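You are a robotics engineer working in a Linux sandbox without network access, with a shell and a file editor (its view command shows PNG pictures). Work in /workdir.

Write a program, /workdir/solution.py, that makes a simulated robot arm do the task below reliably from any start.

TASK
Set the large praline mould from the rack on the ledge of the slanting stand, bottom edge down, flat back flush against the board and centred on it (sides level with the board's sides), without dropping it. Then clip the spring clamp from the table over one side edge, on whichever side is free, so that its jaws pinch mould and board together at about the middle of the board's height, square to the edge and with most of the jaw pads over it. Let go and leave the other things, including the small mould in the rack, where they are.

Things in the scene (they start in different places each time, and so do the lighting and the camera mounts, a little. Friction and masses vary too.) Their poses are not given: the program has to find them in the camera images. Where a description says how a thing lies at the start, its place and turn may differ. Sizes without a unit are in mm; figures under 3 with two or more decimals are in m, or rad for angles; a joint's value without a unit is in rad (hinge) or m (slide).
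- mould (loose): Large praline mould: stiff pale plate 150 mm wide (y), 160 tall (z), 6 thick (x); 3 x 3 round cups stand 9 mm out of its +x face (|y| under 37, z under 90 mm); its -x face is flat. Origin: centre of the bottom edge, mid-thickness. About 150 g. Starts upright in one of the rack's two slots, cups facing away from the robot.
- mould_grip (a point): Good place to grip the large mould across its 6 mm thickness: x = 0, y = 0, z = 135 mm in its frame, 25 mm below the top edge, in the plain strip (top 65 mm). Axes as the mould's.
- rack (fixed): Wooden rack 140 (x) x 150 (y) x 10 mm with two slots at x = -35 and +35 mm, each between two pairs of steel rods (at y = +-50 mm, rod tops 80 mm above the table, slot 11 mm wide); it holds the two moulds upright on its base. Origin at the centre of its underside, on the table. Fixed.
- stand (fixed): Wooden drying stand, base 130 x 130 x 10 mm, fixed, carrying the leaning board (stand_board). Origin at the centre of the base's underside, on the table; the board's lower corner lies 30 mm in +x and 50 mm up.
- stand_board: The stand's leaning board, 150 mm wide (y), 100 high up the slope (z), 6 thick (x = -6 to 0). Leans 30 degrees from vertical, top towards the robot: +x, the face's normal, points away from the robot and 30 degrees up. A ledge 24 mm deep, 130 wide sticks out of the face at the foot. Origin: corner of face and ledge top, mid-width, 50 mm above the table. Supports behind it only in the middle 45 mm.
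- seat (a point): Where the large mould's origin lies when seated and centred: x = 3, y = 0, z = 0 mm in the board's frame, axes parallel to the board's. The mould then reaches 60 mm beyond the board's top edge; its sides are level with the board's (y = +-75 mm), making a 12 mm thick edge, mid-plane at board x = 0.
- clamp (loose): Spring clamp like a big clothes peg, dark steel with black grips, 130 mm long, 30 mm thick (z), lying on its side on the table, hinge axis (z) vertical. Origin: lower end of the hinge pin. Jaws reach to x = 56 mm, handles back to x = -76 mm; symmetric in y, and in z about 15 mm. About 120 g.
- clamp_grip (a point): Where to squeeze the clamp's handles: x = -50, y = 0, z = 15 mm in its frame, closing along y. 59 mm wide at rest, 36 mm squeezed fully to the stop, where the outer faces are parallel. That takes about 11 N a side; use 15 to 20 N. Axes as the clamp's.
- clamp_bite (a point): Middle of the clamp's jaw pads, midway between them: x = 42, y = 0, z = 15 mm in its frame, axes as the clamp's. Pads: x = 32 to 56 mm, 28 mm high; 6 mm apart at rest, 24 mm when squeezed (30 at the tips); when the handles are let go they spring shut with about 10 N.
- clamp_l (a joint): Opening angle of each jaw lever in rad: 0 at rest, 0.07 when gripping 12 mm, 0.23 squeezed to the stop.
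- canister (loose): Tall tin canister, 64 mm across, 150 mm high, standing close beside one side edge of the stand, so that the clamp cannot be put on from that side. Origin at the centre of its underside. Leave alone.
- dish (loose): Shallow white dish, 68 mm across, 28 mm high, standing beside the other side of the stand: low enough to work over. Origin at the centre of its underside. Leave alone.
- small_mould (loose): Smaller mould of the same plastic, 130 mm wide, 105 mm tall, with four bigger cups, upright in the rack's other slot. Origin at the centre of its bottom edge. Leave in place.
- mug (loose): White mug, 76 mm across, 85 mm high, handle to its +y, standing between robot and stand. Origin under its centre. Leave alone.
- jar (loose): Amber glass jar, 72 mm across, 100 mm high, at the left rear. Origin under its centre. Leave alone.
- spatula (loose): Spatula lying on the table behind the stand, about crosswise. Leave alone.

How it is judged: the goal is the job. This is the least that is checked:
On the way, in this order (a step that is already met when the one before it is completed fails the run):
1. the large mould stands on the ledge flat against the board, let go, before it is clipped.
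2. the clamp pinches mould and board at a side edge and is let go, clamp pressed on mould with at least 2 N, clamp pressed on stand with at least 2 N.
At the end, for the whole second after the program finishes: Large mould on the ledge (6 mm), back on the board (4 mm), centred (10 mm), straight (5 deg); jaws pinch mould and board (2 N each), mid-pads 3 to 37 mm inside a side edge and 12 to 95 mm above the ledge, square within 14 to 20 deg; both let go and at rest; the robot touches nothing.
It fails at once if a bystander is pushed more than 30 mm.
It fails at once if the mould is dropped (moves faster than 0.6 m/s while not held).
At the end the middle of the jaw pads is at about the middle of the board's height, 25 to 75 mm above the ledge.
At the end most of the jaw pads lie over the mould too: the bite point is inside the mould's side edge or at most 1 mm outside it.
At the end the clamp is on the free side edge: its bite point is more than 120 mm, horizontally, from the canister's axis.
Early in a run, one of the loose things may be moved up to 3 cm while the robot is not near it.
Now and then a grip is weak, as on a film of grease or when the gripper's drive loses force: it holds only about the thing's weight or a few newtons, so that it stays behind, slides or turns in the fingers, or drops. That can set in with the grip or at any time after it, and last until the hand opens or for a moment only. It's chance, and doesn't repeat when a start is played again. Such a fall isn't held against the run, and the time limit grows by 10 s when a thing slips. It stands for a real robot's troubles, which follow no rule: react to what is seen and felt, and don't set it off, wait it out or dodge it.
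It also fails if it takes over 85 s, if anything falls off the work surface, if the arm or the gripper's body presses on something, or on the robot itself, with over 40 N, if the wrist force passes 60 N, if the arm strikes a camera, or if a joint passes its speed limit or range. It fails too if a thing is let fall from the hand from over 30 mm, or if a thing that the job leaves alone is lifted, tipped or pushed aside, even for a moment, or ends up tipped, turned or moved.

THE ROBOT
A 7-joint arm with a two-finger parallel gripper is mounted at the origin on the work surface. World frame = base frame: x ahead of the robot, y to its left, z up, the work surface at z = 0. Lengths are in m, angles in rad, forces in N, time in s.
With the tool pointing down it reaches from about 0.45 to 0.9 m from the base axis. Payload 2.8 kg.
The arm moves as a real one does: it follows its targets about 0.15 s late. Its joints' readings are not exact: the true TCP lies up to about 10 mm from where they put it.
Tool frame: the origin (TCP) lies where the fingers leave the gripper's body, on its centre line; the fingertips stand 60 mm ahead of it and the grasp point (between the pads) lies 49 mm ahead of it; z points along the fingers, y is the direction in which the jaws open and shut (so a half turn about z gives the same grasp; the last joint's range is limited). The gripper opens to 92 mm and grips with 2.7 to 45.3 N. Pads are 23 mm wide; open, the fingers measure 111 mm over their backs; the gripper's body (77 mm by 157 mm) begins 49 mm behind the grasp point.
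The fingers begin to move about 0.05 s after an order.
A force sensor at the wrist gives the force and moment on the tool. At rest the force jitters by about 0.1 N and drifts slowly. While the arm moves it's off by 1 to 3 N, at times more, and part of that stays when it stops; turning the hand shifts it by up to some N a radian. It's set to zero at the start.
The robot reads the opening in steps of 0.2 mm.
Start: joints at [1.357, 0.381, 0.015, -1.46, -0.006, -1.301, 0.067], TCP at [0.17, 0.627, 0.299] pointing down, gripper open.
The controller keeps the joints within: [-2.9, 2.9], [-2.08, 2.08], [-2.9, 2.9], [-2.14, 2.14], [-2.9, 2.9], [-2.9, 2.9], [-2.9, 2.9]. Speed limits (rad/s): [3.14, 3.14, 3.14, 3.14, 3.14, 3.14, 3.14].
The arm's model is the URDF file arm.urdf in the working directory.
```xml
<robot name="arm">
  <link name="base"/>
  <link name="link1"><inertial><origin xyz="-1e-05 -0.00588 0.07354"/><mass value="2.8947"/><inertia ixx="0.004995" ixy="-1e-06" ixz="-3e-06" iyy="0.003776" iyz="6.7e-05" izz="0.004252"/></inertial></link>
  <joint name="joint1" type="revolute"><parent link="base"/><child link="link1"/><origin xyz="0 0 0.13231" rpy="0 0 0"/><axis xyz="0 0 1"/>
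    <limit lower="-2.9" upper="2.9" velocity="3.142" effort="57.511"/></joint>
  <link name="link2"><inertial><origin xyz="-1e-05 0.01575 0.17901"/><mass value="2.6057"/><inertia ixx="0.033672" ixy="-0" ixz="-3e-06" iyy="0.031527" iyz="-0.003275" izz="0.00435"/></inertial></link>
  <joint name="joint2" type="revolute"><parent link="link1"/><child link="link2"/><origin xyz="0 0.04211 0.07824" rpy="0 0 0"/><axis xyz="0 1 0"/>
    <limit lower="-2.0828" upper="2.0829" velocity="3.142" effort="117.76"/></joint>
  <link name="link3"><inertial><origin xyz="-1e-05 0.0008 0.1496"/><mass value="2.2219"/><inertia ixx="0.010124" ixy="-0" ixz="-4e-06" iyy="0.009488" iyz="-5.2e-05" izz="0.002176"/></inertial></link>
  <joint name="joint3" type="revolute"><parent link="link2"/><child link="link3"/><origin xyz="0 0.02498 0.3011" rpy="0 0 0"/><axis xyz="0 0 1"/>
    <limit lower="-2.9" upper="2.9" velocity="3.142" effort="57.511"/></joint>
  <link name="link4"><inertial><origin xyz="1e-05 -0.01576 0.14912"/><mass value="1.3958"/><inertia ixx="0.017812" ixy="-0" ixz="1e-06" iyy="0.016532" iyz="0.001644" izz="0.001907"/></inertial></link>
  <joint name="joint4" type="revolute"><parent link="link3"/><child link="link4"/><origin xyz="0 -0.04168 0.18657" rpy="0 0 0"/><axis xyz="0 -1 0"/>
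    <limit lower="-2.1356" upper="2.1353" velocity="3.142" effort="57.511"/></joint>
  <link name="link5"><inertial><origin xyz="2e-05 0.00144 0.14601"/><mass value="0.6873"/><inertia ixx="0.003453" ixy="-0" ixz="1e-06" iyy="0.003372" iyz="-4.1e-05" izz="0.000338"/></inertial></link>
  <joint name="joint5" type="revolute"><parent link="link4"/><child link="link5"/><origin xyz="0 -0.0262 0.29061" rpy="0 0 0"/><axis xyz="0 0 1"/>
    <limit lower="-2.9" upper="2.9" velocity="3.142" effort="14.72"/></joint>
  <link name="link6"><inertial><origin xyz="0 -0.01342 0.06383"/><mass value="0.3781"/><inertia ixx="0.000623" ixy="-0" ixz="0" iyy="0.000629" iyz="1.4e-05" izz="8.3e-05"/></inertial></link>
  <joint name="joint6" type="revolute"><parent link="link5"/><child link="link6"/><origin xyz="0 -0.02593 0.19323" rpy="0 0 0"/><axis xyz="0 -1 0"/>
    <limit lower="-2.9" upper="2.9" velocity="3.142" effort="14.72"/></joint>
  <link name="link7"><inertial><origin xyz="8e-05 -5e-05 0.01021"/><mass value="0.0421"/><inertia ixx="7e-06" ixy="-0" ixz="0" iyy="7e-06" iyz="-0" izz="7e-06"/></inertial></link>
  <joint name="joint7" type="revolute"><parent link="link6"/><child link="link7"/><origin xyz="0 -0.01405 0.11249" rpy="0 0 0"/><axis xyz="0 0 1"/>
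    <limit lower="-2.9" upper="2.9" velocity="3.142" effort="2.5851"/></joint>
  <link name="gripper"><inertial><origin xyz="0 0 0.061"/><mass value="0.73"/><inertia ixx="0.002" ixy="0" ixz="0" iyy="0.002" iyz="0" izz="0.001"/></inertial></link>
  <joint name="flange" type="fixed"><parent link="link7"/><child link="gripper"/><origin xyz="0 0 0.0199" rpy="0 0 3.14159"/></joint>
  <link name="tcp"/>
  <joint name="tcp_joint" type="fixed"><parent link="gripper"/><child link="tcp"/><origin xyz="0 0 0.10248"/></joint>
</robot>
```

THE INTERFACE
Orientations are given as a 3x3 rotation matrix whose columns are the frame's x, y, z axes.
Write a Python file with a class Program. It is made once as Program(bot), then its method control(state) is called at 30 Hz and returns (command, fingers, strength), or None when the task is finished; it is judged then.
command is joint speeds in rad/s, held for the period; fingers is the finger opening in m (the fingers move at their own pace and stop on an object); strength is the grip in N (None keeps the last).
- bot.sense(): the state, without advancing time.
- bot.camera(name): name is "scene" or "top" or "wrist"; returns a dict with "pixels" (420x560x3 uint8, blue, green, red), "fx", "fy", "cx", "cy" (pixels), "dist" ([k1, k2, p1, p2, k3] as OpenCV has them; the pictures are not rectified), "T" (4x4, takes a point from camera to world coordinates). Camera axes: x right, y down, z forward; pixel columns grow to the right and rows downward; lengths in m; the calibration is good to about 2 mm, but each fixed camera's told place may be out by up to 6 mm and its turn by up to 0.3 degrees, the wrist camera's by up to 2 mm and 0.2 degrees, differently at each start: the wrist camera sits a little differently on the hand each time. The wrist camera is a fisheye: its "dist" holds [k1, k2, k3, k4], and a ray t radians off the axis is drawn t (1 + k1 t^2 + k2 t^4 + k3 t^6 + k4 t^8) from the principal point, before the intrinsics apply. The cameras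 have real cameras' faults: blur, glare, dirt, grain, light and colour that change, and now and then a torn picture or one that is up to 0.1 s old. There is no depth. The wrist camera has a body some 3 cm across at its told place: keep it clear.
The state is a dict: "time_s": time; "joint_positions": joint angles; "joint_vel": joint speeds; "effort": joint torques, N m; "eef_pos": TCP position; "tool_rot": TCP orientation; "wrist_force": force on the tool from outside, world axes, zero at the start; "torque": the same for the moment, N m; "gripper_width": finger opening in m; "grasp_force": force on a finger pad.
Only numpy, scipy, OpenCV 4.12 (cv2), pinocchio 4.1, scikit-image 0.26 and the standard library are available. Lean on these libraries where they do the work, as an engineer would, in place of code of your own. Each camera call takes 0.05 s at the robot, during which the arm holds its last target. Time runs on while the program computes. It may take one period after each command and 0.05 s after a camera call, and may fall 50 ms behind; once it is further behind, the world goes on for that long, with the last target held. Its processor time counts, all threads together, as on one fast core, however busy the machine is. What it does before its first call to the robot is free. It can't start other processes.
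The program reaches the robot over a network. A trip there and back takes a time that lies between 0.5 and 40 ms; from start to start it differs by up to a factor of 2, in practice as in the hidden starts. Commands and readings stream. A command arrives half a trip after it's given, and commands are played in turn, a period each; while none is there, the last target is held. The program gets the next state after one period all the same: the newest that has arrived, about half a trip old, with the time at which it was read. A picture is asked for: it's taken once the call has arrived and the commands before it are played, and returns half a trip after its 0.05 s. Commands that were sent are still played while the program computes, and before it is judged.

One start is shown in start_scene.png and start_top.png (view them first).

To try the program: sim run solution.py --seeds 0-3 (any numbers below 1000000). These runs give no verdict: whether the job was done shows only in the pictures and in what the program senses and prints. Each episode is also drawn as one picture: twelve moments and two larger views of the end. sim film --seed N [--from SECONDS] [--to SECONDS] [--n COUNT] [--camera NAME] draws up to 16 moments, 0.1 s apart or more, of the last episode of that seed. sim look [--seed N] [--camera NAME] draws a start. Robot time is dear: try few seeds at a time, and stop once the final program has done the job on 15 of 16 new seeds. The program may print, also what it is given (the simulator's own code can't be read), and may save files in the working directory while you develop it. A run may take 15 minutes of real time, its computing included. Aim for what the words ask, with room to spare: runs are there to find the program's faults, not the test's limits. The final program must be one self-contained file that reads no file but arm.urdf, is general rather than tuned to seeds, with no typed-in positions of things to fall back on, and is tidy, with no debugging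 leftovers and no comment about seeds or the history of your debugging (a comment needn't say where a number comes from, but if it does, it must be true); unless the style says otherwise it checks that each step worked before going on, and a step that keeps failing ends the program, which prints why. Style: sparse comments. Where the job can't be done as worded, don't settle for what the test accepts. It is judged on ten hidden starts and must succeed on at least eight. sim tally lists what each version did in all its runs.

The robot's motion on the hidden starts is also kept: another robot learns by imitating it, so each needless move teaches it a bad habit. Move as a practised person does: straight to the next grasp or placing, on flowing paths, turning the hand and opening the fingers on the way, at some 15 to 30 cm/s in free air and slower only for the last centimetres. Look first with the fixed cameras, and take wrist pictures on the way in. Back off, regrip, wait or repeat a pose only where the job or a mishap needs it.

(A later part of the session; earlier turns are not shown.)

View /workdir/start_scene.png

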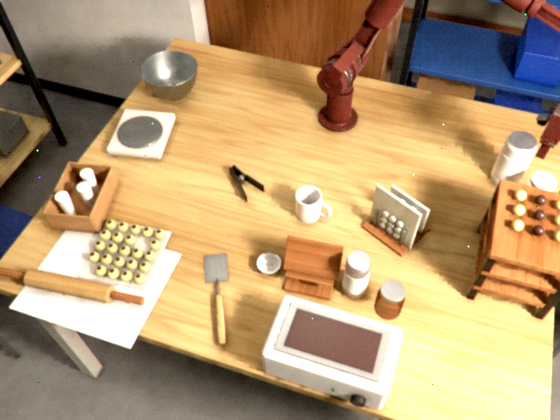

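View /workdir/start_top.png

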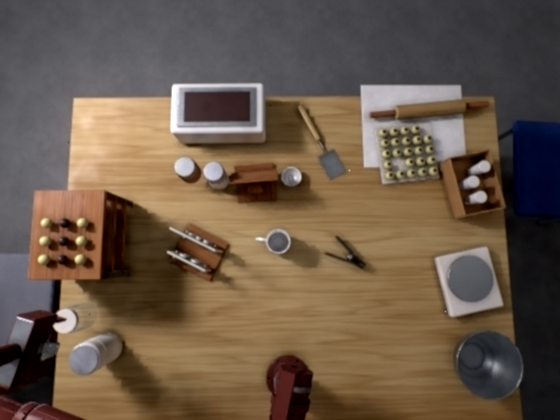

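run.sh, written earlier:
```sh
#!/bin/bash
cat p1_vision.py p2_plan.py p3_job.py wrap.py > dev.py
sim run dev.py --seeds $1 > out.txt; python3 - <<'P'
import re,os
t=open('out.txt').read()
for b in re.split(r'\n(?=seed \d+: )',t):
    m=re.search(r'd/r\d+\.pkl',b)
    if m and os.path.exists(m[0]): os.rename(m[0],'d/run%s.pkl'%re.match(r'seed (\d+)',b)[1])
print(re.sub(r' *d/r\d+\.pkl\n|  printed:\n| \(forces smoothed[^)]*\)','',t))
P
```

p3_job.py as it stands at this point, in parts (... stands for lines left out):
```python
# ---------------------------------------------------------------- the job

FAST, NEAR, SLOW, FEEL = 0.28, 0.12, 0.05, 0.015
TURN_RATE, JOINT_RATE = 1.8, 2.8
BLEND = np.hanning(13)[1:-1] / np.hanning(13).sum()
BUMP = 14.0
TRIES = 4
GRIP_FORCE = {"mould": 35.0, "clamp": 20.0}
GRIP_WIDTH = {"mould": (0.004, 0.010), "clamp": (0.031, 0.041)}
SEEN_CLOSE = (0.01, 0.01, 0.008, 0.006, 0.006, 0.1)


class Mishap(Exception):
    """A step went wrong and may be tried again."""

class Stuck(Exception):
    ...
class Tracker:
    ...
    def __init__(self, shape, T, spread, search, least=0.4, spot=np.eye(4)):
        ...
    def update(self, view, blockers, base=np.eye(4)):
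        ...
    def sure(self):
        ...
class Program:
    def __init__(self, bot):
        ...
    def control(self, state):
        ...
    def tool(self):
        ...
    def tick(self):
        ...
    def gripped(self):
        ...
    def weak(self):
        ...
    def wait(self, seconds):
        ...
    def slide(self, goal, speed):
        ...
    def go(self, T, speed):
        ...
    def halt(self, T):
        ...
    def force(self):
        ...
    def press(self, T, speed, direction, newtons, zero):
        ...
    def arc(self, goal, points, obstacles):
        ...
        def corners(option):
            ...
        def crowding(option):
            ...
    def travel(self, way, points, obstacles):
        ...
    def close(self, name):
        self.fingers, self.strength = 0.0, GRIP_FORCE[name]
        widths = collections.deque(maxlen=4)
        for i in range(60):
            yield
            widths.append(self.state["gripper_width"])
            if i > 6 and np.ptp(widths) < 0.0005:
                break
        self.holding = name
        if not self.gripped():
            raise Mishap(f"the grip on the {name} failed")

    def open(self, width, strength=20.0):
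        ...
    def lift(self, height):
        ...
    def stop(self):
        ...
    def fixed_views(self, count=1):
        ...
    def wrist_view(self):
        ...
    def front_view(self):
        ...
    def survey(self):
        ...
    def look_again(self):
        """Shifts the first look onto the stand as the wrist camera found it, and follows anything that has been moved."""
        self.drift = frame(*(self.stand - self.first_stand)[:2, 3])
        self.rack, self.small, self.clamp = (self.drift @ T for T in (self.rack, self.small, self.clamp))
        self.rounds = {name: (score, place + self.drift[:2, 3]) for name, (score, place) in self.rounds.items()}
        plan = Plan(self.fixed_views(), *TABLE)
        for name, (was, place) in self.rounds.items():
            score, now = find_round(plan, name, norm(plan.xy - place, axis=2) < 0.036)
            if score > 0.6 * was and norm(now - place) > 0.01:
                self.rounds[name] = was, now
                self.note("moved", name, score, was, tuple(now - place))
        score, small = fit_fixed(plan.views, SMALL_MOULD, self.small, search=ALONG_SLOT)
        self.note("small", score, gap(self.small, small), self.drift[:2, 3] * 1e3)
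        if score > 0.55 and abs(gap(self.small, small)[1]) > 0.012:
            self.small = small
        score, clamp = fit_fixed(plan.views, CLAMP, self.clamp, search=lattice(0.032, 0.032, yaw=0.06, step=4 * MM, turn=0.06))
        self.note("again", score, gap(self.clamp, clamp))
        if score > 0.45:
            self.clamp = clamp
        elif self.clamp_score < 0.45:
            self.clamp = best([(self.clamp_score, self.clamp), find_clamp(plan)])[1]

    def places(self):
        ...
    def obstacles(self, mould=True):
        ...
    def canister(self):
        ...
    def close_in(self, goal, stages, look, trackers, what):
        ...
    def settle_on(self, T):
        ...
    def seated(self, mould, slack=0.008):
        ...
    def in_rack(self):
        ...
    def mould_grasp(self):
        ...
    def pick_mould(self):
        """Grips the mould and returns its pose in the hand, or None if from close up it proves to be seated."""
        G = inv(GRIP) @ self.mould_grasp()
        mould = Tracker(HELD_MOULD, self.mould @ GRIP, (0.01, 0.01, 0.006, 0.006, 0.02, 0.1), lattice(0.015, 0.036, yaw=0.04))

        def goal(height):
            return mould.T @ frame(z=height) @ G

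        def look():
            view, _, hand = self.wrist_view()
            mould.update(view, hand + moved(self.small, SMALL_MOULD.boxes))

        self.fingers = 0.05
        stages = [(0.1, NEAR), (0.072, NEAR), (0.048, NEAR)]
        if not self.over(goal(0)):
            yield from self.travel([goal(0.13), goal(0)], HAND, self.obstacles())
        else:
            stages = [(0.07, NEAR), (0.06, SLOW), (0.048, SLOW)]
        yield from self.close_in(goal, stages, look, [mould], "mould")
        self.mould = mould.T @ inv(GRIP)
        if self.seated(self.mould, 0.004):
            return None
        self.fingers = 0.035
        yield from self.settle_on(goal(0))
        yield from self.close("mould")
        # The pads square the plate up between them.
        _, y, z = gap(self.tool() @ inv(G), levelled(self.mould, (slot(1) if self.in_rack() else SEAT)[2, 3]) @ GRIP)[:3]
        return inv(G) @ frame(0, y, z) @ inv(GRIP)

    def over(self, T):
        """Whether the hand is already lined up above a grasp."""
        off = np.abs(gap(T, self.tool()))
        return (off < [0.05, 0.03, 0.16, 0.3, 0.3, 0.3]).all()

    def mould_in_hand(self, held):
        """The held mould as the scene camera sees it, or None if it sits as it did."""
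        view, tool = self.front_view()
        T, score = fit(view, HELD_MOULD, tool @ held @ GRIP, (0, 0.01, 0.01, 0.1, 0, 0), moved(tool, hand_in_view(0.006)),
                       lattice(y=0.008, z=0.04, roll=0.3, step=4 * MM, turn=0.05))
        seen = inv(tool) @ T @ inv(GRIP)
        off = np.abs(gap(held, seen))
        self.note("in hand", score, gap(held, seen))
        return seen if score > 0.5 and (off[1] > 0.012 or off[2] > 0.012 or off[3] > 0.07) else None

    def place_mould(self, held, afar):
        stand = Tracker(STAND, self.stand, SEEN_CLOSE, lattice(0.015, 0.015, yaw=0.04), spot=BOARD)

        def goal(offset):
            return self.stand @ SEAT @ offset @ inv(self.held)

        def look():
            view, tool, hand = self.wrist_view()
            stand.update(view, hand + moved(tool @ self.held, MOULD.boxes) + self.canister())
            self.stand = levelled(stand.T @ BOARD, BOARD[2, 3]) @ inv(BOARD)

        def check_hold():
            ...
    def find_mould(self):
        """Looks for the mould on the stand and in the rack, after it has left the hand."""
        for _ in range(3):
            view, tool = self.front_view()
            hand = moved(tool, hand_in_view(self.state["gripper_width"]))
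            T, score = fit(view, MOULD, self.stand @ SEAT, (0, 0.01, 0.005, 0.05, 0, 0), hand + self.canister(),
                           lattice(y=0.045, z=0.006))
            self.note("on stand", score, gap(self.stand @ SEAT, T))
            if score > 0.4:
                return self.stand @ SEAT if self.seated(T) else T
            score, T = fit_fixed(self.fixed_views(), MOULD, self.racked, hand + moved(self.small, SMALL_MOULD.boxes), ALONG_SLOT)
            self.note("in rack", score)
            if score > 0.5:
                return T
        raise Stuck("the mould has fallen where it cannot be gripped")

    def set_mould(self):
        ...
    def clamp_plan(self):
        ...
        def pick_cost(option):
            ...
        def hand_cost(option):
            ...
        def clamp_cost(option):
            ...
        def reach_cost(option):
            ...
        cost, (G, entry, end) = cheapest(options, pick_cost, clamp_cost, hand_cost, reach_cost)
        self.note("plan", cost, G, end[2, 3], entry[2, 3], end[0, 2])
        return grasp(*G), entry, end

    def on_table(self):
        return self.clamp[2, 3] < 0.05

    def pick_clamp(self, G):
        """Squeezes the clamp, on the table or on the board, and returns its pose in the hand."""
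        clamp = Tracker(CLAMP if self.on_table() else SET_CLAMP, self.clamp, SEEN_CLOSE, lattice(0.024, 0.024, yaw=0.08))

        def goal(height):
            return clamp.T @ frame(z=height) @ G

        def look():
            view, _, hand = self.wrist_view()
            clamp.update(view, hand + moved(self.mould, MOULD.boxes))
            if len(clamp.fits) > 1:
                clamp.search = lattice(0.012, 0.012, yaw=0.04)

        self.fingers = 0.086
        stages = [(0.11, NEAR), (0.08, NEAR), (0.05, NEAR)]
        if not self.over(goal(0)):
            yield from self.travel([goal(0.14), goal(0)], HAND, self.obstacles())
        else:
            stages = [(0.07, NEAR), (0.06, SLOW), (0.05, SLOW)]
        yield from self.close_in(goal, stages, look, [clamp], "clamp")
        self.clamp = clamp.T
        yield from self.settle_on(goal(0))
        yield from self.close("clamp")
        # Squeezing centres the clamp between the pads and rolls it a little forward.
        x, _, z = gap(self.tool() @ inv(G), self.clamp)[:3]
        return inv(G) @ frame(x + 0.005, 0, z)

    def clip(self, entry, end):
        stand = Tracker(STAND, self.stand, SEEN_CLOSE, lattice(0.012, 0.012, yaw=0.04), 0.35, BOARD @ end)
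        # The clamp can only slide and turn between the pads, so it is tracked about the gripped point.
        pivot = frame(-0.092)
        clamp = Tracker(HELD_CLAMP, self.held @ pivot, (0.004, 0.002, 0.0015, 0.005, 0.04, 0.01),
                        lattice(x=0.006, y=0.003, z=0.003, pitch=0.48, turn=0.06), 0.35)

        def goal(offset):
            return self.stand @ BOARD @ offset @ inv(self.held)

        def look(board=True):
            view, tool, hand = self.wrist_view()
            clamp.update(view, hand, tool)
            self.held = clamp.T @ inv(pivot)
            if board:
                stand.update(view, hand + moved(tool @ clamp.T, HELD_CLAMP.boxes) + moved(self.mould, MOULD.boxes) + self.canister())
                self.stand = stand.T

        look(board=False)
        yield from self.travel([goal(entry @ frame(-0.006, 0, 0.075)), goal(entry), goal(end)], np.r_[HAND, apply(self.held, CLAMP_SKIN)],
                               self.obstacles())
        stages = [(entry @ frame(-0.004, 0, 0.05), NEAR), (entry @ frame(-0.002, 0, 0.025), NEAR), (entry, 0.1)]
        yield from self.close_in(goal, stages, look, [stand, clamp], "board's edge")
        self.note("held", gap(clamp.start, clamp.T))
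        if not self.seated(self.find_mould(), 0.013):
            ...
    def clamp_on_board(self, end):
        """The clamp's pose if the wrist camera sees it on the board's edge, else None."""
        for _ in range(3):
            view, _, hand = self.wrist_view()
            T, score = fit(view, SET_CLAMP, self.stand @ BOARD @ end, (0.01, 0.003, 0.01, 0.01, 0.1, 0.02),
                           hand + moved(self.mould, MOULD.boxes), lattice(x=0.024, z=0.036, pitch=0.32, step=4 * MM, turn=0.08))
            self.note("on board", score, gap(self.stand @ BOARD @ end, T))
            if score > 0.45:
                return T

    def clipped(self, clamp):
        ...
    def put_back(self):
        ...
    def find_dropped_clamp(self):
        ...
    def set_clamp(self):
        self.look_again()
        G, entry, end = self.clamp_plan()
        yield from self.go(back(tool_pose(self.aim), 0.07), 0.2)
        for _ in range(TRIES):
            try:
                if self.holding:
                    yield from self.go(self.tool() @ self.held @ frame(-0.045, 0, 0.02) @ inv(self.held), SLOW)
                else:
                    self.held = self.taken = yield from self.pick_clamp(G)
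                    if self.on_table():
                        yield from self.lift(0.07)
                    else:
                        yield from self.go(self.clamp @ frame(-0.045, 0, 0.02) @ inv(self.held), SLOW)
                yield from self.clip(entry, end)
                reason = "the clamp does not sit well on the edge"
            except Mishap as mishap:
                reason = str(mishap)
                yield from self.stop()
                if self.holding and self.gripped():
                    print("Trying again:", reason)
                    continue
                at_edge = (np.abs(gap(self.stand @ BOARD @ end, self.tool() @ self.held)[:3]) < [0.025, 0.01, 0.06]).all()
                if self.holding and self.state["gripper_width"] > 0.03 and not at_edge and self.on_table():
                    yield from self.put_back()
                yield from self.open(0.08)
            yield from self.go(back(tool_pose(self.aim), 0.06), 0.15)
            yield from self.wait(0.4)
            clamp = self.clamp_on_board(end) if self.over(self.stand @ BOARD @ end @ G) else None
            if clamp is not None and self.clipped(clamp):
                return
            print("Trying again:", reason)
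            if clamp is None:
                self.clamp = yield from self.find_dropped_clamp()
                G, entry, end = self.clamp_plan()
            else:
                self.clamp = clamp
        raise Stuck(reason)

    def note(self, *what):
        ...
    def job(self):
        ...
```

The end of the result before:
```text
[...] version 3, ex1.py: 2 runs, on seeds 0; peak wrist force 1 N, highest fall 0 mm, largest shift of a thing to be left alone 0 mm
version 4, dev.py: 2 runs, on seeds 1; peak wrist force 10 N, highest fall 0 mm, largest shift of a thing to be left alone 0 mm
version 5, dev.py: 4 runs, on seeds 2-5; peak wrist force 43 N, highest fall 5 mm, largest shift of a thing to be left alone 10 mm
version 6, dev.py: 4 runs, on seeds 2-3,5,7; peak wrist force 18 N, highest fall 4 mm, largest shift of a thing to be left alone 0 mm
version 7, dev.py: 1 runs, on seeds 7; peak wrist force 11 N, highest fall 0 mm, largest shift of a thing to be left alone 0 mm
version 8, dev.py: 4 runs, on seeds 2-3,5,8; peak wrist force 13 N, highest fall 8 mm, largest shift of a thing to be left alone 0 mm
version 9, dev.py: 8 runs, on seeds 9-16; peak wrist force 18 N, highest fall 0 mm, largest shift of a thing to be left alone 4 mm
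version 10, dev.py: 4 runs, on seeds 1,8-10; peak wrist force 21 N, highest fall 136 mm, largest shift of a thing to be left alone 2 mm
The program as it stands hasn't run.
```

```bash
cd /workdir; cat mock.py; ls d | head -100 | tr '\n' ' '
```

```text
import pickle,sys,time
exec(open('p1_vision.py').read()+open('p2_plan.py').read()+open('p3_job.py').read())
np.set_printoptions(precision=2,suppress=True,linewidth=200)
R=pickle.load(open('d/res0.pk','rb'))
def fit(v,sh,T,*a,**k): return T,.8
class M(Program):
    def survey(s):
        r=s.r;s.stand,s.rack,s.mould,s.small,s.clamp,s.side=[r[k] for k in('stand','rack','mould','small','clamp','side')]
        s.rounds={k:(1,r[k]) for k in ROUND}
    def look_again(s): pass
    def wrist_view(s): return None,s.tool(),[]
    def front_view(s): return None,s.tool()
    def press(s,T,speed,d,n,z):
        yield from s.go(average([T,tool_pose(s.aim),tool_pose(s.aim)]),speed);yield from s.wait(.4);return True
    def note(s,*a):
        if a[0]=='travel' and (a[1]>2 or a[2]<.03): print(a)
        if a[0]=='mould grasp' and a[2]<.04: print(a[1],np.array(a[2:])*1e3)
        if a[0]=='plan': s.pl=np.r_[a[1],a[2][0]*1e3,a[2][2]*1e3,a[2][4],a[3]*1e3,a[4]*1e3,a[5]]
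class B:
    def sense(s): return {}
for i in (map(int,sys.argv[1:]) if sys.argv[1:] else R):
    p=M(B());p.r=R[i];p.pl=0;Q=[HOME]*6;w=.092;t=0;err=[];clr=[];dts=[];A=Arm()
    while t<60:
        T=A.forward(Q[-5]);w+=np.clip(p.fingers-w,-.01,.01)
        if p.fingers<.03: w=max(w,.006 if p.strength>30 else .036)
        st=dict(time_s=t,eef_pos=T[:3,3],tool_rot=T[:3,:3],wrist_force=np.zeros(3),gripper_width=w,grasp_force=p.strength)
        c=time.process_time();r=p.control(st);dts.append(time.process_time()-c)
        if r is None: break
        t+=DT;Q.append(p.q.copy());err.append(norm(gap(A.forward(p.q),tool_pose(BLEND@p.trail))*[1,1,1,.2,.2,.2]))
        T=A.forward(np.mean(Q[-7:-1],0))
        if t>.6 and len(Q)%2:
            O=Obstacles([KEEP_OUT]+moved(p.small,SMALL_MOULD.boxes),p.places());pts=np.r_[BODY,skin(finger_boxes(w))]
            a=min(O.swept(pts,[T]),p.obstacles(mould=p.holding!='mould').swept(BODY,[T]))
            b=O.swept(apply(p.held,MOULD_SKIN if p.holding=='mould' else CLAMP_SKIN),[T]) if p.holding else 1
            if p.holding=='mould' and abs(gap(p.stand@SEAT,T@p.held)[1])<.003: b=1
            if p.holding=='clamp' and norm(gap(p.stand@BOARD@frame(0,p.side*.06,.08),T@p.held)[:3])>.11: b=min(b,p.obstacles().swept(apply(p.held,CLAMP_SKIN),[T]))
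            if p.holding!='mould' and p.fingers>.07 and t>10 and p.holding is None and not p.over(p.stand@SEAT@GRIP@grasp(0,0,0,1.57,0)): a=min(a,p.obstacles().swept(pts,[T])+.0)
            clr.append((a,b,t))
    Q=np.array(Q);V=np.diff(Q,axis=0)/DT;clr=np.array(clr)
    print('%2d t %.1f err %.1f@%.1f vmax %.1f acc %.0f q4 %.2f q7 %.2f q6 %.2f hand %d@%.1f held %d@%.1f cpu %d'%(i,t,max(err)*1e3,np.argmax(err)*DT,abs(V).max(),abs(np.diff(V,axis=0)).max()/DT,Q[:,3].min(),abs(Q[:,6]).max(),Q[:,5].max(),clr[:,0].min()*1e3,clr[clr[:,0].argmin(),2],clr[:,1].min()*1e3,clr[clr[:,1].argmin(),2],max(dts)*1e3),p.pl if np.ndim(p.pl) and p.pl[0]>.3 else '')
    if len(sys.argv)==2:
        for k in range(0,len(Q)-6,3): print('%.1f'%(k*DT),Q[k+6],A.forward(Q[k+6])[:3,3],'%.1f'%(err[k]*1e3))
ex1.pkl res0.pk run1.pkl run10.pkl run11.pkl run12.pkl run13.pkl run14.pkl run15.pkl run16.pkl run2.pkl run3.pkl run4.pkl run5.pkl run7.pkl run8.pkl run9.pkl s0.pkl s1.pkl s10.pkl s11.pkl s12.pkl s13.pkl s14.pkl s15.pkl s16.pkl s17.pkl s18.pkl s19.pkl s2.pkl s20.pkl s21.pkl s22.pkl s23.pkl s24.pkl s25.pkl s26.pkl s27.pkl s28.pkl s29.pkl s3.pkl s30.pkl s31.pkl s32.pkl s33.pkl s34.pkl s35.pkl s36.pkl s37.pkl s38.pkl s39.pkl s4.pkl s40.pkl s41.pkl s5.pkl s6.pkl s7.pkl s8.pkl s9.pkl
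```

```bash
cd /workdir; export OMP_NUM_THREADS=1; cat > freq.py <<'E'
src=open('mock.py').read().split('for i in (map')[0]
exec(src)
rng=np.random.default_rng(0);n=0
for i in R:
    out=[]
    for k in range(8):
        p=M(B());p.r=R[i];p.survey();p.mould=p.stand@SEAT
        a=rng.uniform(0,6.28);r=rng.uniform(.015,.03)*(k>0)
        p.clamp=frame(r*np.cos(a),r*np.sin(a))@p.clamp
        G,en,e=p.clamp_plan();T=p.clamp@G
        out.append((p.obstacles().swept(HAND,[T,back(T,.03)])*1e3,p.pl[0]))
    out=np.array(out)
    if out[:,0].min()<12 or out[:,1].max()>1.5: print(i,out[:,0].round(),out[:,1].round(1))
E
time python3 freq.py
```

```text
2 [ 2.  3. 10. -9. -3. 16. 24. 25.] [2.2 2.1 1.  5.3 3.3 3.7 0.7 0.7]
4 [ -2. -14.   7.  20.  21.  18.  22. -17.] [3.3 7.3 2.  0.9 0.9 0.9 0.9 8.8]
6 [ -3.  14.  -5.  17. -26. -13. -10.   7.] [ 3.6  0.9  4.2  0.6 12.8  6.9  5.5  1.6]
9 [16. 13. 34. 18. 16. 16. 12.  9.] [0.3 0.4 0.2 0.4 0.3 0.1 0.7 1. ]
11 [50. 50. 50. 45. 50. 50. 50. 46.] [1.3 0.3 0.6 1.2 1.  4.  2.3 1.6]
33 [ 14.  -2.   9.  -1.   4. -11.   5.  12.] [0.5 2.8 1.  2.6 1.6 5.7 1.5 0.5]

real	0m21.673s
user	0m21.502s
sys	0m0.102s
```

```bash
cd /workdir; export OMP_NUM_THREADS=1; cat > freq2.py <<'E'
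src=open('mock.py').read().split('for i in (map')[0]
exec(src)
rng=np.random.default_rng(0);n=0
for i in R:
    for k in range(8):
        a=rng.uniform(0,6.28);r=rng.uniform(.015,.03)*(k>0)
        if i not in (2,4,6,33): continue
        p=M(B());p.r=R[i];p.survey();p.mould=p.stand@SEAT
        p.clamp=frame(r*np.cos(a),r*np.sin(a))@p.clamp
        O=p.obstacles()
        def cl(yaws,rolls,xs=(-.082,-.092,-.102),leans=(0,.1,.2,.35,.5,.65)):
            return max(O.swept(HAND,[T,back(T,.03)]) for x in xs for l in leans for y in yaws for ro in rolls for T in [p.clamp@frame(x,0,.006+.006*l,roll=ro,yaw=y)@grasp(0,0,0,0,l)])*1e3
        b=cl([0],[0])
        if b<8:
            rel={n:np.round(apply(inv(p.clamp),np.r_[q,0])[:2]*1e3) for n,q in p.places().items() if norm(q-p.clamp[:2,3])<.25}
            print(i,k,np.round([b,cl([-.3,0,.3],[0]),cl([0],[-.15,.15]),cl([0],[-.25,.25]),cl([0],[0],(-.02,0),(0,-.3))]),rel,p.clamp[:2,3])
E
time python3 freq2.py
```

```text
2 3 [-7.  1.  0.  7. 50.] {'canister': array([-125.,  102.]), 'mug': array([ 66., 187.])} [0.4  0.22]
4 0 [-2.  2.  7. 13. 30.] {'canister': array([131.,  67.]), 'jar': array([-97., 112.])} [0.57 0.23]
4 1 [-14.   2.  -3.   3.  12.] {'canister': array([156.,  52.]), 'jar': array([-72.,  97.])} [0.58 0.26]
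4 2 [ 7.  9. 15. 22. 23.] {'canister': array([145.,  75.]), 'jar': array([-82., 120.])} [0.56 0.24]
4 7 [-17. -12. -11.  -5.  15.] {'canister': array([120.,  48.]), 'jar': array([-108.,   93.])} [0.59 0.22]
6 0 [-3.  3.  4. 10. 46.] {} [0.43 0.38]
6 2 [-5.  0.  2.  7. 44.] {} [0.41 0.39]
6 4 [-26. -20. -19. -13.  23.] {} [0.43 0.41]
6 5 [-13.  -8.  -6.  -1.  36.] {} [0.4  0.39]
6 6 [-10.  -4.  -2.   3.  40.] {} [0.45 0.39]
6 7 [ 7. 13. 14. 20. 50.] {} [0.42 0.37]
33 1 [ -2.  13.  -7. -13.  40.] {'jar': array([-141.,  107.]), 'dish': array([  3., 151.])} [0.5  0.39]
33 3 [-1.  6.  7.  4. 25.] {'jar': array([-153.,  125.]), 'dish': array([ -9., 169.])} [0.49 0.4 ]
33 4 [ 4. 12. 12. 18. 30.] {'jar': array([-184.,  128.]), 'dish': array([-40., 172.])} [0.45 0.4 ]
33 5 [-11.  -4.  -3.   3.  14.] {'jar': array([-152.,  136.]), 'dish': array([ -7., 180.])} [0.48 0.41]
33 6 [ 5. 27.  8.  1. 50.] {'jar': array([-158.,   96.]), 'dish': array([-13., 140.])} [0.49 0.37]

real	0m1.448s
user	0m1.276s
sys	0m0.076s
```

```bash
cd /workdir; python3 -c "
import pickle,cv2,numpy as np
rows=[]
for s in (6,4):
    d=pickle.load(open('d/s%d.pkl'%s,'rb'))
    print(type(d), d.keys() if isinstance(d,dict) else len(d))
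    g=lambda n:(d[n][0] if isinstance(d[n],list) else d[n])['pixels']
    rows.append(np.hstack([g('top'),g('scene'),g('wrist')]))
cv2.imwrite('pics/a.png',np.vstack(rows))
"
```

View /workdir/pics/a.png

```text
<class 'dict'> dict_keys(['scene', 'top', 'wrist', 'top2', 'scene2', 'state'])
<class 'dict'> dict_keys(['scene', 'top', 'wrist', 'top2', 'scene2', 'state'])
```

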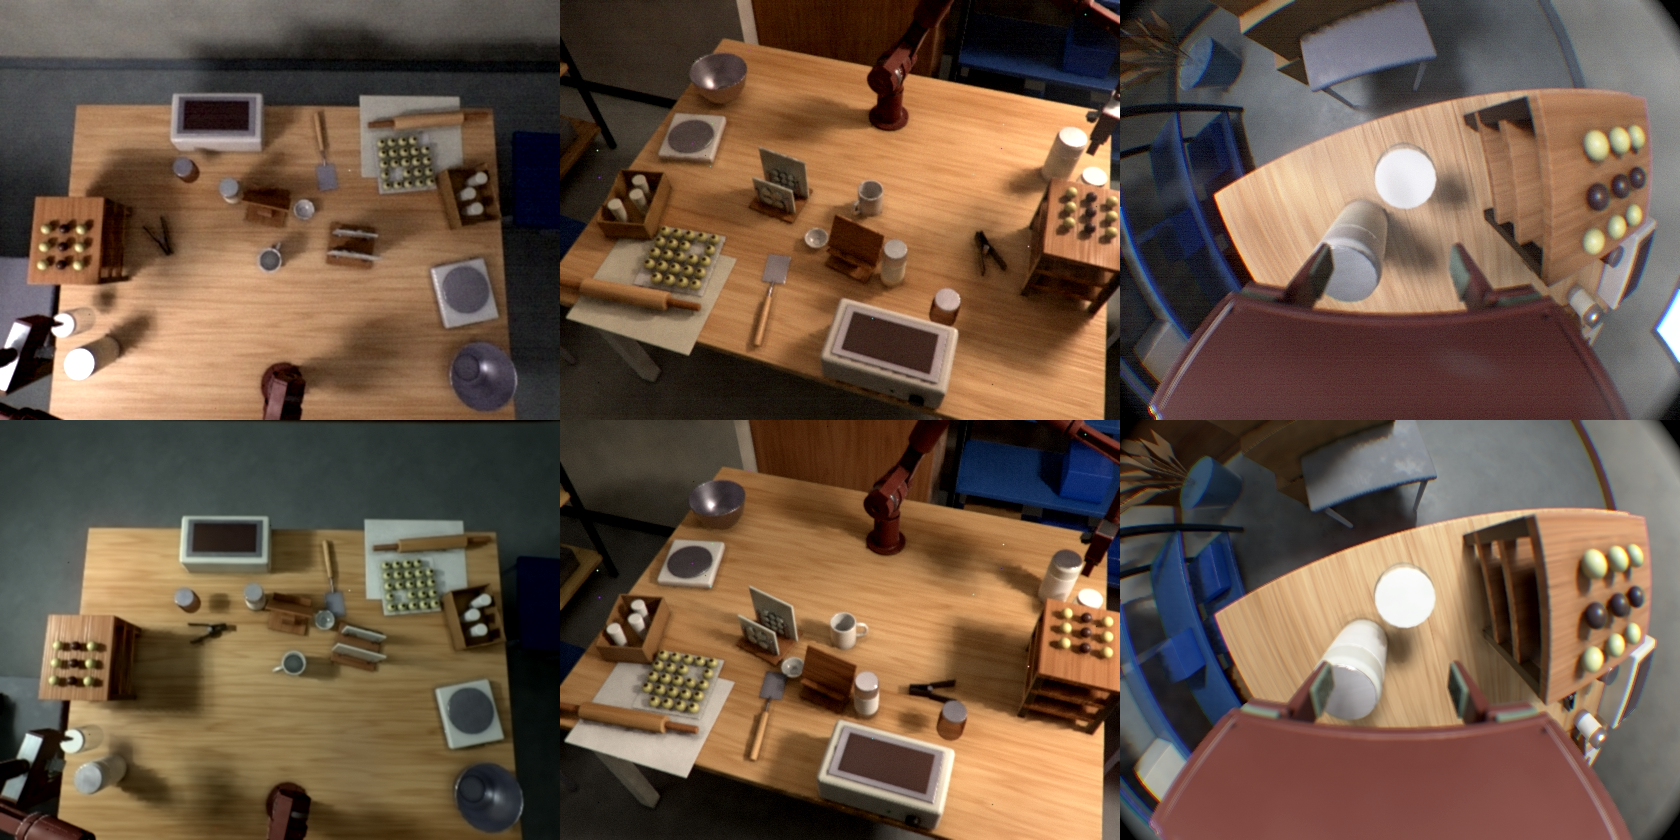

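```bash
cd /workdir; export OMP_NUM_THREADS=1; python3 - <<'E'
s=open('p3_job.py').read()
def rep(a,b):
    global s
    assert s.count(a)==1,(a,s.count(a))
    s=s.replace(a,b)
rep('''GRIP_FORCE = {"mould": 35.0, "clamp": 20.0}
GRIP_WIDTH = {"mould": (0.004, 0.010), "clamp": (0.031, 0.041)}''','''GRIP_FORCE = {"mould": 35.0, "clamp": 20.0, "clamp's jaws": 12.0}
GRIP_WIDTH = {"mould": (0.004, 0.010), "clamp": (0.031, 0.041), "clamp's jaws": (0.012, 0.034)}''')
rep('''        if not self.gripped():
            raise Mishap(f"the grip on the {name} failed")''','''        if not self.gripped():
            self.holding = None
            raise Mishap(f"the grip on the {name} failed")''')
rep('''    def pick_clamp(self, G):
        """Squeezes the clamp, on the table or on the board, and returns its pose in the hand."""
''','''    def reach_clamp(self, G, opening):
''')
rep('''        self.fingers = 0.086
''','''        self.fingers = opening
''')
rep('''        yield from self.settle_on(goal(0))
        yield from self.close("clamp")
''','''        yield from self.settle_on(goal(0))

    def hemmed_in(self, G):
        return self.on_table() and self.obstacles().swept(HAND, [self.clamp @ G, back(self.clamp @ G, 0.03)]) < 0.004

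    def draw_out(self):
        """Drags the clamp by its jaws to where the hand has room at its handles."""
        obstacles, handles = self.obstacles(), grasp(-0.092, 0, 0.002, 0, 0.2)

        def crowding(poses):
            return 3 * shortfall(obstacles.swept(HAND, poses), 0.025) + sum(self.arm.strain([T]) for T in poses)

        grips = [(0.1 * abs(lean), grasp(x, 0, 0.004, 0, lean)) for x in (-0.015, 0) for lean in (0, -0.3, 0.3)]
        G = cheapest(grips, lambda G: crowding([self.clamp @ G]))[1]
        if self.hemmed_in(G):
            raise Stuck("there is no room for the hand at the clamp")
        yield from self.reach_clamp(G, 0.06)
        yield from self.close("clamp's jaws")
        self.holding = None
        places = [(8 * r, frame(r * np.cos(a), r * np.sin(a)) @ self.clamp) for r in (0.03, 0.05, 0.07) for a in turns(180)[1::3]]
        self.clamp = cheapest(places, lambda T: 3 * shortfall(obstacles.swept(CLAMP_SKIN, T), 0.025),
                              lambda T: crowding([T @ G, T @ handles]))[1]
        yield from self.go(frame(z=0.002) @ self.clamp @ G, 0.08)
        yield from self.wait(0.35)
        yield from self.open(0.06)
        yield from self.go(back(tool_pose(self.aim), 0.06), 0.2)

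    def pick_clamp(self, G):
        """Squeezes the clamp, on the table or on the board, and returns its pose in the hand."""
        yield from self.reach_clamp(G, 0.086)
        yield from self.close("clamp")
''')
rep('''                else:
                    self.held = self.taken =''','''                else:
                    if self.hemmed_in(G):
                        yield from self.draw_out()
                        G, entry, end = self.clamp_plan()
                    if self.hemmed_in(G):
                        raise Stuck("there is no room for the hand at the clamp's handles")
                    self.held = self.taken =''')
rep('''            if score > 0.5:
                return T
        raise Stuck("the mould has''','''            if score > 0.45:
                return T
        raise Stuck("the mould has''')
open('p3_job.py','w').write(s)
E
python3 mock.py 2 4 6 33 16; python3 - <<'E'
import pickle
for s in (11,12,13):
    d=pickle.load(open('/workdir/d/run%d.pkl'%s,'rb')); print(s,int(abs(d['pics'][1][2]['T'][0,3]*1e5)))
E
```

```text
Trying again: the grip on the clamp's jaws failed
Trying again: the grip on the clamp's jaws failed
Trying again: the grip on the clamp's jaws failed
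Trying again: the grip on the clamp's jaws failed
Stopped: the grip on the clamp's jaws failed
 2 t 21.9 err 0.1@7.3 vmax 2.2 acc 38 q4 -2.04 q7 2.88 q6 -0.88 hand 14@5.1 held 50@5.2 cpu 651 [  2.2  -92.     4.9    0.65  52.    82.     0.06]
Trying again: the grip on the clamp's jaws failed
Trying again: the grip on the clamp's jaws failed
Trying again: the grip on the clamp's jaws failed
Trying again: the grip on the clamp's jaws failed
Stopped: the grip on the clamp's jaws failed
 4 t 22.1 err 0.0@10.0 vmax 1.8 acc 9 q4 -2.07 q7 1.72 q6 -0.47 hand 23@5.2 held 50@5.2 cpu 54 [  3.31 -92.     6.6    0.1   52.   187.     0.  ]
Trying again: the grip on the clamp's jaws failed
Trying again: the grip on the clamp's jaws failed
Trying again: the grip on the clamp's jaws failed
Trying again: the grip on the clamp's jaws failed
Stopped: the grip on the clamp's jaws failed
 6 t 21.9 err 0.0@9.7 vmax 1.7 acc 10 q4 -2.07 q7 2.78 q6 -0.49 hand 23@5.0 held 50@5.1 cpu 38 [  3.58 -82.     6.     0.    52.    82.     0.06]
[-0.   -0.2  -0.98] [31.9  81.33]
('travel', 1, np.float64(0.025641185009780656))
Done: the mould is clipped to the board.
33 t 17.2 err 0.0@10.5 vmax 2.1 acc 13 q4 -2.08 q7 2.87 q6 -0.55 hand 13@13.8 held 45@6.8 cpu 18 [  0.54 -82.     6.     0.    52.    82.     0.  ]
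[ 0.    0.39 -0.92] [37.34 71.26]
Done: the mould is clipped to the board.
16 t 19.5 err 0.0@10.6 vmax 1.1 acc 5 q4 -2.05 q7 2.54 q6 -0.49 hand 4@18.2 held 22@16.8 cpu 313 [  1.18 -92.     1.     0.    52.    82.     0.12]
11 35677
12 36940
13 38410
```

```bash
cd /workdir; export OMP_NUM_THREADS=1; sed -i 's/.006 if p.strength>30 else .036/.006 if p.strength>30 else .036 if p.strength>15 else .022/' mock.py; python3 mock.py 2 4 6; ./run.sh 2,4,6,16
```

```text
Done: the mould is clipped to the board.
 2 t 23.8 err 0.1@7.3 vmax 2.2 acc 38 q4 -2.09 q7 2.88 q6 -0.88 hand 13@22.2 held 24@21.0 cpu 673 [  0.66 -92.     4.9    0.65  52.    82.     0.06]
Done: the mould is clipped to the board.
 4 t 23.6 err 0.0@19.4 vmax 1.9 acc 9 q4 -2.07 q7 2.26 q6 -0.42 hand 14@22.8 held 5@22.2 cpu 90 [  0.88 -92.     6.6    0.1   52.   187.     0.  ]
Done: the mould is clipped to the board.
 6 t 22.9 err 0.0@9.7 vmax 1.7 acc 10 q4 -2.07 q7 2.81 q6 -0.49 hand 10@21.4 held 16@20.7 cpu 51 
seed 2: ran (26.83 s, 1.95 s of it while the program computed)
  peaks: {'wrist_N': 4.92, 'joint_speed': 0.63}
    0.0 survey 0.591 0.689 0.278 0.49177086
    0.0 mould grasp [-0.  -0.5 -0.9] 0.048 0.083
    0.0 travel 1 0.109
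    7.4 travel 1 0.065
    9.7 in hand 0.771 [-0.  -3.   9.  -5.8 -0.  -0. ]
    10.7 board True [ 5.   0.  15.   0.3 -3.4 -2.9]
    12.2 ledge [ 5.5  1.  -2.9  0.7 -3.3 -1.2] [-0.1  0.6  1.6]
    12.4 on stand 0.681 [-0.  -4.   3.  -7.7 -0.  -0. ]
    12.4 small 0.735 [ 0.4 -0.9 -0.   0.   0.  -6.3] [-10.4   3.1]
    12.4 again 0.499 [-18.1 -10.6  -0.    0.    0.  -28.7]
    12.4 plan 1.311 [-0.092, 0.0, 0.005, 0.0, 0.65] 0.052 0.082 0.12
    14.0 travel 2 0.097
    15.9 unsure clamp
    17.9 travel 1 0.079
    22.9 held [ 0.4 -0.4  3.2 -0.1 23.6 -3. ]
    22.9 on stand 0.775 [-0.  -4.1  3.7 -4.  -0.  -0. ]
    24.4 jaw True [ 2.2 -2.   0.5  1.9 -2.6  3.7]
    25.4 on board 0.451 [ -1.9   2.8   2.1 -11.3 -42.1  -8.4]
    25.4 on stand 0.726 [-0.  -3.8  4.1 -2.  -0.  -0. ]
    Done: the mould is clipped to the board.
seed 4: ran (41.97 s, 2.17 s of it while the program computed)
  peaks: {'wrist_N': 12.21, 'joint_speed': 0.58}
    0.0 survey 0.549 0.666 0.463 0.6027146
    0.0 mould grasp [ 0. -0. -1.] 0.064 0.095
    0.0 travel 1 0.275
    7.5 travel 1 0.059
    9.1 unsure stand
    9.7 in hand 0.726 [  0.    6.1   3.7 -12.3  -0.   -0. ]
    10.9 board True [ 1.6  0.5 11.2  1.3 -3.1  3.8]
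    12.0 ledge [ 1.7  1.   0.3  1.6 -2.3  3.9] [-0.3  0.1  3.1]
    12.2 on stand 0.723 [ 0.   7.2  5.9 -0.4  0.  -0. ]
    12.2 small 0.772 [-0.1 -1.9  0.  -0.  -0.  35.1] [ 8.9 14. ]
    12.2 again 0.654 [11.7 15.3 -0.  -0.  -0.  -3.3]
    12.2 plan 8.04 [-0.082, 0.0, 0.006, 0.0, 0.0] 0.052 0.187 0.0
    12.9 travel 1 0.131
    15.2 unsure clamp
    Trying again: the grip on the clamp's jaws failed
    18.1 where it was 0.413
    18.1 dropped 0.44503644 [596.9 238.1  15. ]
    18.1 plan 7.82 [-0.082, 0.0, 0.006, 0.0, 0.0] 0.052 0.187 0.0
    19.4 unsure clamp
    20.0 unsure clamp
    20.2 unsure clamp
    20.4 unsure clamp
    20.7 unsure clamp
    Trying again: the wrist camera could not make out the clamp
    22.1 where it was 0.42
    22.1 dropped 0.47463852 [598.4 238.9  15. ]
    22.1 plan 7.54 [-0.102, 0.0, 0.002, 0.0, 0.1] 0.052 0.187 0.0
    26.1 plan 0.943 [-0.092, 0.0, 0.007, 0.0, 0.1] 0.052 0.187 0.0
    26.1 travel 1 0.432
    29.3 travel 1 0.114
    32.5 unsure board's edge
    32.7 held [  0.1  -0.4   0.5  -4.8 -16.2  15.1]
    32.7 on stand 0.706 [-0.   6.2  5.6 -4.3  0.  -0. ]
    35.5 jaw True [-0.  -2.9 -0.   0.7  0.7  5.1]
    36.5 on board 0.285 [ 12.4   2.3  -3.6  -3.  155.5  16.1]
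    36.5 on board 0.28 [ 12.2   2.3  -1.6  -2.1 185.7  25.6]
    36.5 on board 0.259 [10.5  2.2 -0.3 -2.4 85.9  1. ]
    Trying again: the clamp does not sit well on the edge
    36.5 where it was 0.0
    36.5 dropped 0.38006347 [684.1  90.2  15. ]
    36.5 travel 1 0.232
    38.8 where it was 0.08
    38.8 dropped 0.38773376 [ 590.1 -176.7   15. ]
    38.8 travel 1 0.575
    Stopped: the clamp has fallen where it cannot be gripped
seed 6: ran (29.67 s, 0.93 s of it while the program computed)
  peaks: {'wrist_N': 11.48, 'joint_speed': 0.54}
    0.0 survey 0.646 0.67 0.381 0.5974567
    0.0 mould grasp [ 0. -0. -1.] 0.04 0.08
    0.0 travel 1 0.163
    7.2 travel 1 0.058
    9.1 unsure stand
    9.3 unsure stand
    9.6 unsure stand
    9.9 unsure stand
    10.5 in hand 0.544 [ -0.    2.    2.4 -25.5  -0.   -0. ]
    11.8 board True [-1.6  0.8  9.2  1.2 -1.5  4. ]
    12.7 ledge [-1.6  0.9  1.   1.2 -0.8  4. ] [-0.  -0.6  2.8]
    12.9 on stand 0.518 [ 0.   2.1  4.7 -9.  -0.  -0. ]
    12.9 small 0.685 [ 0.1  1.2 -0.   0.   0.  -8.8] [2.1 6.7]
    12.9 again 0.64 [-19.3  14.7  -0.    0.    0.    3.3]
    12.9 plan 4.716 [-0.082, 0.0, 0.006, 0.0, 0.0] 0.052 0.082 0.06
    13.6 travel 2 0.082
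    18.6 plan 0.316 [-0.092, 0.0, 0.002, 0.0, 0.2] 0.052 0.082 0.06
    18.6 travel 2 0.095
    21.8 travel 1 0.058
    25.6 held [ -1.8  -0.8   0.3 -10.3 -57.4  -2.3]
    25.6 on stand 0.606 [  0.    0.5   5.2 -20.5  -0.    0. ]
    27.3 jaw True [ 1.3 -4.7  0.2  1.6 -1.1  6.3]
    28.2 on board 0.553 [ -3.7   1.2 -19.9  -7.2 168.6 -14.6]
    28.2 on stand 0.631 [  0.    0.2   5.1 -22.3  -0.    0. ]
    Done: the mould is clipped to the board.
seed 16: ran (24.95 s, 1.23 s of it while the program computed)
  peaks: {'wrist_N': 9.12, 'joint_speed': 0.34}
    0.0 survey 0.537 0.697 0.159 0.5267219
    0.0 mould grasp [ 0.   0.4 -0.9] 0.036 0.07
    0.0 travel 1 0.151
    7.7 travel 1 0.059
    9.7 in hand 0.878 [ 0.  -4.1 -2.5  9.2 -0.   0. ]
    11.0 board True [ 0.1 -0.7  8.8 -3.  -5.5  3.4]
    11.8 ledge [-0.2 -0.3  2.6  0.3 -4.   2.8] [ 0.5 -0.2  2. ]
    12.0 on stand 0.874 [ 0.  -2.4 -0.8 14.5 -0.   0. ]
    12.0 small 0.54 [-1.5 11.1  0.  -0.   0.  46.5] [10.1  2.2]
    12.0 again 0.629 [-11.9  12.8  -0.    0.   -0.   -3.4]
    12.0 plan 1.057 [-0.092, 0.0, 0.006, 0.0, 0.0] 0.052 0.082 0.06
    13.0 travel 1 0.093
    17.1 travel 1 0.1
    20.7 held [ -0.2  -0.5   1.7 -14.8 -25.8 -27.8]
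    20.7 on stand 0.889 [ 0.  -2.8 -0.4  9.3 -0.   0. ]
    22.6 jaw True [ 0.4 -8.5  0.3  1.5 -0.6  1.7]
    23.5 on board 0.625 [  -1.1   -1.6   -5.3    4.8 -101.7   -6.6]
    23.5 on stand 0.871 [ 0.  -2.5 -0.5 12.2 -0.   0. ]
    Done: the mould is clipped to the board.
seed 2 drawn, picture: /workdir/pics/film_77_2.png
seed 4 drawn, picture: /workdir/pics/film_77_4.png
seed 6 drawn, picture: /workdir/pics/film_77_6.png
seed 16 drawn, picture: /workdir/pics/film_77_16.png
4 run
```

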